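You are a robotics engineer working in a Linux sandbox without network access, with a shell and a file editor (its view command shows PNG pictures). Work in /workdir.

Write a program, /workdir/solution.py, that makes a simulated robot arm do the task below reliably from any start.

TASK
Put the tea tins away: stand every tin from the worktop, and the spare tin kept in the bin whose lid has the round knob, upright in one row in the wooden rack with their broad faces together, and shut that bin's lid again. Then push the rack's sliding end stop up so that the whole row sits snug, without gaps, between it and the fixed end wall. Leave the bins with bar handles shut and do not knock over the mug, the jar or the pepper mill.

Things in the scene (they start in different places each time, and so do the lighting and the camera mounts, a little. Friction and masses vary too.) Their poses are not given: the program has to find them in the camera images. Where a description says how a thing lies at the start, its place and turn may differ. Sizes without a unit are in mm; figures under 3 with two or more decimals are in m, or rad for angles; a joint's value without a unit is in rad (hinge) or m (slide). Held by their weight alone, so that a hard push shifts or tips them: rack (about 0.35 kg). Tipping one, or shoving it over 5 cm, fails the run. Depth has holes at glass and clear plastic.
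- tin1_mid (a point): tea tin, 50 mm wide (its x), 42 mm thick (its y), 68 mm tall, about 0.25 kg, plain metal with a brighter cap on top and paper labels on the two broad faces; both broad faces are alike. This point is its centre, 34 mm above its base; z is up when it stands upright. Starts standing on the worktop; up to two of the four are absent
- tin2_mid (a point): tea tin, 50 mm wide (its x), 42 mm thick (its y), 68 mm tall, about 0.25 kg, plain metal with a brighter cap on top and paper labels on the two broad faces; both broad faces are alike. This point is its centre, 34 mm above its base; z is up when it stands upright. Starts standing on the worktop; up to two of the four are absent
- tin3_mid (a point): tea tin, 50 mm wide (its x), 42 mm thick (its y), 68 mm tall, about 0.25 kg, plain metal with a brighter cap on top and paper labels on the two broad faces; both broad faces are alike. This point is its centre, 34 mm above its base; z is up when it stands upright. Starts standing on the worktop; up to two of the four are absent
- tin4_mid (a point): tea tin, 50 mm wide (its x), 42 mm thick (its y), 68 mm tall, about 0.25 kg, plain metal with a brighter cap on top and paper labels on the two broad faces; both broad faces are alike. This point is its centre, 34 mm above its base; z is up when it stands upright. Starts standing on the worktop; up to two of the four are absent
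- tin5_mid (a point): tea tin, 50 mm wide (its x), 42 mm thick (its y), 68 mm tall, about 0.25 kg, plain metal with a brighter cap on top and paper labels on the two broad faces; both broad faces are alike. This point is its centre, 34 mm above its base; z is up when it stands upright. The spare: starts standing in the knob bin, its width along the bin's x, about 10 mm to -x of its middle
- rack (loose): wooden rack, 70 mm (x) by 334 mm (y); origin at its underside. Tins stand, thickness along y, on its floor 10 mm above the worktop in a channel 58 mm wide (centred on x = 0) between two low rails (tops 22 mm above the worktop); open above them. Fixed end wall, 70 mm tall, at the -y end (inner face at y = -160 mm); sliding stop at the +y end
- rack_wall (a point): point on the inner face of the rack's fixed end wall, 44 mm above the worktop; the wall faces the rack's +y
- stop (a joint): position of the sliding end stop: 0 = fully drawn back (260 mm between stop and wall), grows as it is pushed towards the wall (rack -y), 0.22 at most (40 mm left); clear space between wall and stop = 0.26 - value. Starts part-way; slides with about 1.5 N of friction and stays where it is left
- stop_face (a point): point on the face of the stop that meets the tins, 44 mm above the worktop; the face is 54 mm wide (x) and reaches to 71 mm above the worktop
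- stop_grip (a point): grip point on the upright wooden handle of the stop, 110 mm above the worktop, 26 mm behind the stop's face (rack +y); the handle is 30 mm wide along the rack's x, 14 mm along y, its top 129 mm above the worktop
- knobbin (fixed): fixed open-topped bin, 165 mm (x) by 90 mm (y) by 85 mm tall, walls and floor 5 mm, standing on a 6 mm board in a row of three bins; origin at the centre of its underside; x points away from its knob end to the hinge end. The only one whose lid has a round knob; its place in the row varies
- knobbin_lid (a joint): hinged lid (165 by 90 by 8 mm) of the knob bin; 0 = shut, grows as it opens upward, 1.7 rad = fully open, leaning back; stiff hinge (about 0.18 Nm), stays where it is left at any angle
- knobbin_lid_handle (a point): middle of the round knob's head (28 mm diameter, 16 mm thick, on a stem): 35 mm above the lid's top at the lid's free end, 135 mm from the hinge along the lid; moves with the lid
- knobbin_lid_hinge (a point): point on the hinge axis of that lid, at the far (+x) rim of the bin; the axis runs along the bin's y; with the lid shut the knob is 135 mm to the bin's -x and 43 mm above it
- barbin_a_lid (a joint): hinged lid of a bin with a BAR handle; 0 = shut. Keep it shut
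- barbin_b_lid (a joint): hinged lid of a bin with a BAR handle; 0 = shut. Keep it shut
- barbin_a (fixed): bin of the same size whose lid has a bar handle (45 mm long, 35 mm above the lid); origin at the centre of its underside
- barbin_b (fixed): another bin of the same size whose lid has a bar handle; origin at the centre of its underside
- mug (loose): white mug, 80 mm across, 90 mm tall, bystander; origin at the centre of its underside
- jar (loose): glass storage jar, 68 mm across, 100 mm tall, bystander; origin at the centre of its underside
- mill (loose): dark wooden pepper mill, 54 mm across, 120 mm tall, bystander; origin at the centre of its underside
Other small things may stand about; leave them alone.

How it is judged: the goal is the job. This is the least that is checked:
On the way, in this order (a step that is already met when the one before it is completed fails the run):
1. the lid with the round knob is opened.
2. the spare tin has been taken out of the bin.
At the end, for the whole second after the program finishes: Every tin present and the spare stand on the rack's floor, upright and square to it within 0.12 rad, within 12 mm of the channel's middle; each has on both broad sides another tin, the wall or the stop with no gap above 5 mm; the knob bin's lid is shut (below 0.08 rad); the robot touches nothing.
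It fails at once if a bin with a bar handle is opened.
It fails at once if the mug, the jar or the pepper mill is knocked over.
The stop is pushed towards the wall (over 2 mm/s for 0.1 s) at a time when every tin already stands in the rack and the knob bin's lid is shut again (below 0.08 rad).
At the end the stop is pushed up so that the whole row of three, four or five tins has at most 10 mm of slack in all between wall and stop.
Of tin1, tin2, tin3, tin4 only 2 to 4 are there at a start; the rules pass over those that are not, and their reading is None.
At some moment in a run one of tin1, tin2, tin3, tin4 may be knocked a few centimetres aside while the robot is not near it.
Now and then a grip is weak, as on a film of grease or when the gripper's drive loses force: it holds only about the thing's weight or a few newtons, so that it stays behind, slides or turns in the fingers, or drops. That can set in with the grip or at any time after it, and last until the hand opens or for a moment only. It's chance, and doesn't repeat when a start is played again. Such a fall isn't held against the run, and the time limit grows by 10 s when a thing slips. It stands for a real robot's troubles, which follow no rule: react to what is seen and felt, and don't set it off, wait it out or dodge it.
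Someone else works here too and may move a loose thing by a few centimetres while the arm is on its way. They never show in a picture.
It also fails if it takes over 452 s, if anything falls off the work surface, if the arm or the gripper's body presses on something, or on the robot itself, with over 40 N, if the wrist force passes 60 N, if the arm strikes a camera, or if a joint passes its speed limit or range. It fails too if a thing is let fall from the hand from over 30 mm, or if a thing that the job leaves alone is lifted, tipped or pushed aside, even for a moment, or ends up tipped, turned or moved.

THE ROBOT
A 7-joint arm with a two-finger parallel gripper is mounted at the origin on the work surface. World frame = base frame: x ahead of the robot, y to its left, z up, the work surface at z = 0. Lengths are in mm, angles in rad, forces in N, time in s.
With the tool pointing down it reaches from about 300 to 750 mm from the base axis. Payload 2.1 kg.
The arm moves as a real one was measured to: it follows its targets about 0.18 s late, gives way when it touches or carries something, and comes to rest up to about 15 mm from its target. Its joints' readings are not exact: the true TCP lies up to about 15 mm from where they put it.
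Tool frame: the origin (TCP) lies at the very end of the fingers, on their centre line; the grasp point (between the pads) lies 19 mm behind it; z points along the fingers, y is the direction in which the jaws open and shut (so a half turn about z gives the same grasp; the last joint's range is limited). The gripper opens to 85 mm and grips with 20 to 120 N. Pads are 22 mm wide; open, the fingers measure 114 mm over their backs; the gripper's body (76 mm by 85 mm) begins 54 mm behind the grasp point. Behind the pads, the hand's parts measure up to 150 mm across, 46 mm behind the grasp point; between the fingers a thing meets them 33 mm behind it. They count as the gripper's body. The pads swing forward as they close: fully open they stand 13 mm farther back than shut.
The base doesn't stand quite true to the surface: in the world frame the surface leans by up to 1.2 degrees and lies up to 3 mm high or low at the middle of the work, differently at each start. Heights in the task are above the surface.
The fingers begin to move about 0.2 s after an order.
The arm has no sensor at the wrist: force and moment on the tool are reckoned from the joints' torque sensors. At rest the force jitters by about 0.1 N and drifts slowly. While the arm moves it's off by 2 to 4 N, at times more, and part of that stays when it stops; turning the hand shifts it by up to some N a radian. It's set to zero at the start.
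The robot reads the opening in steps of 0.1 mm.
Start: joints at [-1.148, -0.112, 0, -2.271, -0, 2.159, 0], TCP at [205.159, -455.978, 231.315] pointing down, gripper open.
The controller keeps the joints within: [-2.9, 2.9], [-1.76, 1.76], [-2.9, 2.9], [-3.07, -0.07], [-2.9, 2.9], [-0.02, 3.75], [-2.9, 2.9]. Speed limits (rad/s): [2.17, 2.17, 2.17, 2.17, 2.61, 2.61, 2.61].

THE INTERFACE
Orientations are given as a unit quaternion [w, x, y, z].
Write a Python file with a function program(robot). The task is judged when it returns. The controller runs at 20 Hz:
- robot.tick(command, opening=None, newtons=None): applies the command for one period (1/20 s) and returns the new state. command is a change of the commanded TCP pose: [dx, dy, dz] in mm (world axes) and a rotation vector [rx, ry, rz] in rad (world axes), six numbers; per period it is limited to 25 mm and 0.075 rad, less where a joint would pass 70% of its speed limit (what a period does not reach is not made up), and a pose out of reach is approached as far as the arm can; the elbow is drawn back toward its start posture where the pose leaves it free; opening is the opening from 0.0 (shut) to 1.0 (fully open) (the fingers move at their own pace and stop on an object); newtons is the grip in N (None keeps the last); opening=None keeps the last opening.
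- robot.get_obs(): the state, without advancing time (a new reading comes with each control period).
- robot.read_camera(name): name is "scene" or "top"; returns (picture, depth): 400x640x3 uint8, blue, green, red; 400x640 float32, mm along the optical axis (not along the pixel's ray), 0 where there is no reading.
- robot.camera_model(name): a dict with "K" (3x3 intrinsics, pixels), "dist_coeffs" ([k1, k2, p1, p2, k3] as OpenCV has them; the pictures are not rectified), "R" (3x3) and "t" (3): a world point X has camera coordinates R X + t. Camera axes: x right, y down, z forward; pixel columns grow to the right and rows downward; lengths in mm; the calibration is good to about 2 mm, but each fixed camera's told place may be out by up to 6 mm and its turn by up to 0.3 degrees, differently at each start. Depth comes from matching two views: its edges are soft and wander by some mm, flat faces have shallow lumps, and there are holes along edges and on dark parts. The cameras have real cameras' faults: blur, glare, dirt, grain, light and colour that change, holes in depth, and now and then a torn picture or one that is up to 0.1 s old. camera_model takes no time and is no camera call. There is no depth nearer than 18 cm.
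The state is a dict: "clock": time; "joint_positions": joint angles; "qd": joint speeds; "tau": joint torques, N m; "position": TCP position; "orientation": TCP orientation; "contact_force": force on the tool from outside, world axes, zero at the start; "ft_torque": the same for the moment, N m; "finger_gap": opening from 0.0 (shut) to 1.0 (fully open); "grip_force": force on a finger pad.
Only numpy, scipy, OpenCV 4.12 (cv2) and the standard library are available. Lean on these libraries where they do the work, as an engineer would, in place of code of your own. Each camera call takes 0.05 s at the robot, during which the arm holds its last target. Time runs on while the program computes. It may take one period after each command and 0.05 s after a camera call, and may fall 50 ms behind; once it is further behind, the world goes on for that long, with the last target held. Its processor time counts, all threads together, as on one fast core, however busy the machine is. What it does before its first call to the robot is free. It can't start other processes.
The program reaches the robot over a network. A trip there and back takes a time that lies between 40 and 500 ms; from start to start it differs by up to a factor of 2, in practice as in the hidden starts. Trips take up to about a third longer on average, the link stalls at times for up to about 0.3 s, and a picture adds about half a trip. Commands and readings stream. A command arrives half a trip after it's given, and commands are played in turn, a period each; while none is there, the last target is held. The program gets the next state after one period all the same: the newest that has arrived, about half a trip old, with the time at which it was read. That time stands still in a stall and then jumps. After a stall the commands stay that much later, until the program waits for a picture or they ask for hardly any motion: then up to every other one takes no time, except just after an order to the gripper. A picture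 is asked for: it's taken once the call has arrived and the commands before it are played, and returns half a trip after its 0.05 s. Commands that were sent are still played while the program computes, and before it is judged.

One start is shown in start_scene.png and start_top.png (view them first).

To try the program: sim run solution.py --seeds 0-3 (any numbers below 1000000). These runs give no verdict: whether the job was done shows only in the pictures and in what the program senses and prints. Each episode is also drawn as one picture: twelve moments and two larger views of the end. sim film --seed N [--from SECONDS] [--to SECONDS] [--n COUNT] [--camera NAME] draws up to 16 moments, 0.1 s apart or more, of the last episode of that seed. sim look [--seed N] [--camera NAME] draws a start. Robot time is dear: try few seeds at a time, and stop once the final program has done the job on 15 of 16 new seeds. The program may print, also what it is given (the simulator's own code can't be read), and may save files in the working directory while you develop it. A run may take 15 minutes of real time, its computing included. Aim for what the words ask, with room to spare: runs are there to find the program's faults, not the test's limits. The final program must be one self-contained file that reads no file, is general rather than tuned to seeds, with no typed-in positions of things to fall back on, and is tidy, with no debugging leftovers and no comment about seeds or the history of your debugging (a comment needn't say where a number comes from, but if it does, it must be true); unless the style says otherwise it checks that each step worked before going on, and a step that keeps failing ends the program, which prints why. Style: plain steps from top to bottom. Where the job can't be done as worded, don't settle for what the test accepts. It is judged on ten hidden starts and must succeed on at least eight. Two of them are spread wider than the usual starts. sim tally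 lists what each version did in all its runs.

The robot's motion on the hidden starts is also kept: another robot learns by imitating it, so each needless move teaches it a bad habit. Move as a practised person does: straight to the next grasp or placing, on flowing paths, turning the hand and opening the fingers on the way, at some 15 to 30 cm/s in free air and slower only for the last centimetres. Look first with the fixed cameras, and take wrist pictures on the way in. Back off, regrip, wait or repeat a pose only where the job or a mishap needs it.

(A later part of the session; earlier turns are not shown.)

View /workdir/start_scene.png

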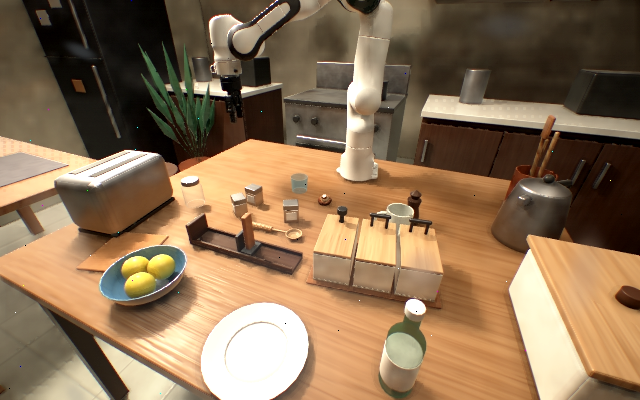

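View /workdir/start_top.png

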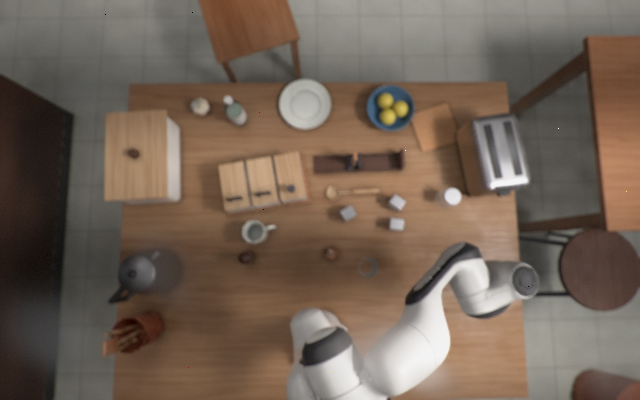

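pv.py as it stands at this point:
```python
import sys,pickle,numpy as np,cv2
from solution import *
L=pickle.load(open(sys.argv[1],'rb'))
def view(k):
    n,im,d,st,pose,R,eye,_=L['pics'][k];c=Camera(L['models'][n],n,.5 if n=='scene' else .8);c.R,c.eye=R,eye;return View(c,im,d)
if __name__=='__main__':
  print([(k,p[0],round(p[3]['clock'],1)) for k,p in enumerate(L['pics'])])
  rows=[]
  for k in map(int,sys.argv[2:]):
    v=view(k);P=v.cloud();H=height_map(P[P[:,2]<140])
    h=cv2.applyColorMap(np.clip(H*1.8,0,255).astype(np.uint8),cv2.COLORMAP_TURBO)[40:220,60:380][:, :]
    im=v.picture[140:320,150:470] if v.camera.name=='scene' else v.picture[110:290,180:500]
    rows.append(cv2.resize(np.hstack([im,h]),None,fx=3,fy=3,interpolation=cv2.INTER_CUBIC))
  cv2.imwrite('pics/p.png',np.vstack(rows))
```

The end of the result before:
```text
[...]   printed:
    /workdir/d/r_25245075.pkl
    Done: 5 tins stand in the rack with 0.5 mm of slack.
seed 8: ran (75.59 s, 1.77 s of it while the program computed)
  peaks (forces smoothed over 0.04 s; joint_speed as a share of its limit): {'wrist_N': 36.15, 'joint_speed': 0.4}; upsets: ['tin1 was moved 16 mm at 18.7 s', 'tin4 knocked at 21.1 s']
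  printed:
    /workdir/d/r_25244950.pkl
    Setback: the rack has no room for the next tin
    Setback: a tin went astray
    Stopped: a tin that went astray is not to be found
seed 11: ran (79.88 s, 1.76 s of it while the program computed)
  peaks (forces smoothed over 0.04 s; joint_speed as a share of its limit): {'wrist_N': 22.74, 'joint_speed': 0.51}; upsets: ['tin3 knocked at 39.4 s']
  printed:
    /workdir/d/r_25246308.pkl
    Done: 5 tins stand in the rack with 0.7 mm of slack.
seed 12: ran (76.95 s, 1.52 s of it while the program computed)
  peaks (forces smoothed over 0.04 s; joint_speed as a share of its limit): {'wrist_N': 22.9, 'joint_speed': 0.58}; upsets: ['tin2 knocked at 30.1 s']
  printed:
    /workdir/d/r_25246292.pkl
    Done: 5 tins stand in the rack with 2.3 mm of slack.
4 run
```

```bash
cd /workdir; tail -42 d/r_25244950.txt; echo; grep -E "see_rack|stroke|see_row|slide" d/r_25245075.txt | tail -32; python3 pv.py d/r_25244950.pkl -6 -5 -3
```

View /workdir/pics/p.png

```text
 47.8 see_held_tin [ 0.76  0.24 -1.25 -0.01] cpu 0.01
 49.4 settle None track [-1.34  0.81  0.96 -0.88  0.35 -0.07] F [-2.34  3.99  1.12] 49.0 
 49.7 place True 1.59 
 50.2 find_spare None [array([502.85, 182.37,   3.07,   0.  ,   0.  ,   0.  ]), array([551.04, 230.87,  -0.15,  11.  ,   0.  ,   0.  ])] 
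 50.2 >> pick [551.04 230.87  -0.15  11.     0.     0.  ]
 53.5 see_hand True [-5.51  6.17 -8.8   1.53  2.67 -2.81] track [-0.46  1.02 -3.61  0.19  0.29  0.28] cpu 0.02
 54.9 wait_for_grip 48.39 62.11 track [ 2.31  0.9  -1.01  0.06  0.13 -0.06] 
 54.9 pick Grasp(room=np.float64(12.846743822340216), pose=array([551.04, 230.87,  58.  ,  -3.29,   0.  ,   0.  ]), gap=74.0, depth=21, across=50.0) 1.59 
 54.9 >> place 21
 58.1 see_hand True [-1.97  7.65 -7.59  0.9   1.94 -3.24] track [ 0.78 -2.31 -3.13  0.25 -0.99  0.47] cpu 0.02
 58.1 see_rack True [ 581.49 -171.27    7.41  200.38] cpu 0.02
 58.1 see_row True 130.11 126 cpu 0.00
 58.1 see_held_tin [-3.19  0.5  11.3  -0.02] cpu 0.01
 59.8 settle None track [-0.08  1.59  3.07 -0.03  0.08 -0.07] F [-2.33  1.54  4.24] 48.39 
 60.1 place True 1.59 
 61.8 see_hand True [-0.69  7.19 -7.19  0.57  1.29 -3.34] track [-2.08  2.02  1.04 -0.09  0.69  0.03] cpu 0.02
 61.8 see_rack True [ 581.36 -171.37    7.31  200.6 ] cpu 0.01
 61.8 see_row True 174.39 168 cpu 0.00
 61.8 >> slide_stop
 63.2 wait_for_grip 29.01 70.18 track [ 1.02  2.04 -1.51  0.09  0.32 -0.12] 
 63.2 >> stroke 252.39 1.5 10.0
 64.7 settle None track [ 1.3   0.85 -1.76  0.03  0.48 -0.25] F [ 0.87 -0.04  8.83] 29.01 
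 64.7 stroke True 1.59 
 65.1 slide_stop None 1.59 
 65.1 >> pick [502.85 182.37   3.07   0.     0.     0.  ]
 67.7 see_hand True [-5.64  3.92 -8.01  0.75  2.98 -3.48] track [ 0.59  0.59 -3.55 -0.03  0.33  0.3 ] cpu 0.02
 67.7 see_tin_again None [502.85 182.37   3.07   0.     0.     0.  ] cpu 0.00
 67.7 see_rack True [ 581.18 -171.79    7.74  251.45] cpu 0.02
 67.7 see_row True 174.75 168 cpu 0.01
 68.7 MOVE STOPPED [503.3  188.35  47.    -3.22   0.     0.  ] [-17.51  -1.92  28.84] 74.01768149882903
 69.3 >> recover [502.85 182.37   3.07   0.     0.     0.  ]
 70.9 see_hand True [-4.28  2.41 -9.   -0.81  2.05 -3.72] track [-0.93 -2.08  0.61  0.34 -0.57 -0.18] cpu 0.02
 70.9 see_rack True [ 580.98 -171.77    7.68  251.15] cpu 0.02
 70.9 see_row True 174.32 168 cpu 0.00
 73.5 see_hand True [ 3.35 13.72 -6.5   0.9   1.55 -3.6 ] track [-1.9  -1.14 -0.41  0.11 -0.3  -0.17] cpu 0.02
 74.0 >> find_stray [502.85 182.37   3.07   0.     0.     0.  ] [[ 363.3  -166.4   608.63]
 [ 361.1  -164.77  608.77]
 [ 359.03 -163.05  608.89]
 ...
 [ 120.79 -109.36  676.31]
 [ 120.14 -111.79  673.46]
 [ 120.17  -90.79  682.79]]

 31.0 stroke True 1.58 
 31.4 slide_stop None 1.58 
 34.1 see_rack True [ 578.69 -124.1    -2.14  246.96] cpu 0.02
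 34.1 see_row True 145.07 84 cpu 0.00
 38.4 see_rack True [ 578.76 -123.31   -2.04  246.34] cpu 0.02
 38.4 see_row True 143.71 84 cpu 0.00
 42.9 see_rack True [ 578.77 -124.     -1.9   246.7 ] cpu 0.02
 42.9 see_row True 188.27 126 cpu 0.00
 47.4 see_rack True [ 578.78 -124.36   -2.04  247.22] cpu 0.02
 47.4 see_row True 188.97 126 cpu 0.00
 51.6 see_rack True [ 578.66 -124.05   -2.36  246.97] cpu 0.02
 51.6 see_row True 229.35 168 cpu 0.00
 51.6 >> slide_stop
 53.1 >> stroke 197.35 8.6 22.0
 54.8 stroke True 1.58 
 55.3 see_rack True [ 578.74 -123.7    -2.25  189.73] cpu 0.02
 55.3 see_row True 188.27 168 cpu 0.00
 55.3 >> stroke 168.0 8.6 22.0
 56.7 stroke True 1.58 
 56.7 >> stroke 242.8 1.5 10.0
 58.3 stroke True 1.58 
 58.7 slide_stop None 1.58 
 64.5 see_rack True [ 578.36 -125.73   -2.22  244.67] cpu 0.02
 64.5 see_row True 167.36 168 cpu 0.00
 76.2 see_rack True [ 578.62 -125.3    -2.13  244.44] cpu 0.02
 76.2 see_row True 211.06 210 cpu 0.00
 76.2 >> slide_stop
 77.7 >> stroke 210.0 10.0 22.0
 79.0 stroke True 0.0 
 79.4 slide_stop None 0.0 
 80.7 see_rack True [ 578.42 -126.79   -2.04  210.51] cpu 0.02
 80.7 see_row True 208.88 210 cpu 0.00
[(0, 'scene', 0.4), (1, 'top', 0.9), (2, 'scene', 5.2), (3, 'scene', 12.7), (4, 'scene', 17.6), (5, 'scene', 21.6), (6, 'scene', 23.8), (7, 'scene', 27.6), (8, 'scene', 29.8), (9, 'scene', 36.3), (10, 'scene', 40.0), (11, 'scene', 44.0), (12, 'scene', 47.8), (13, 'top', 50.2), (14, 'scene', 53.5), (15, 'scene', 58.1), (16, 'scene', 61.8), (17, 'scene', 67.7), (18, 'scene', 70.9), (19, 'scene', 73.5), (20, 'top', 74.0)]
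```

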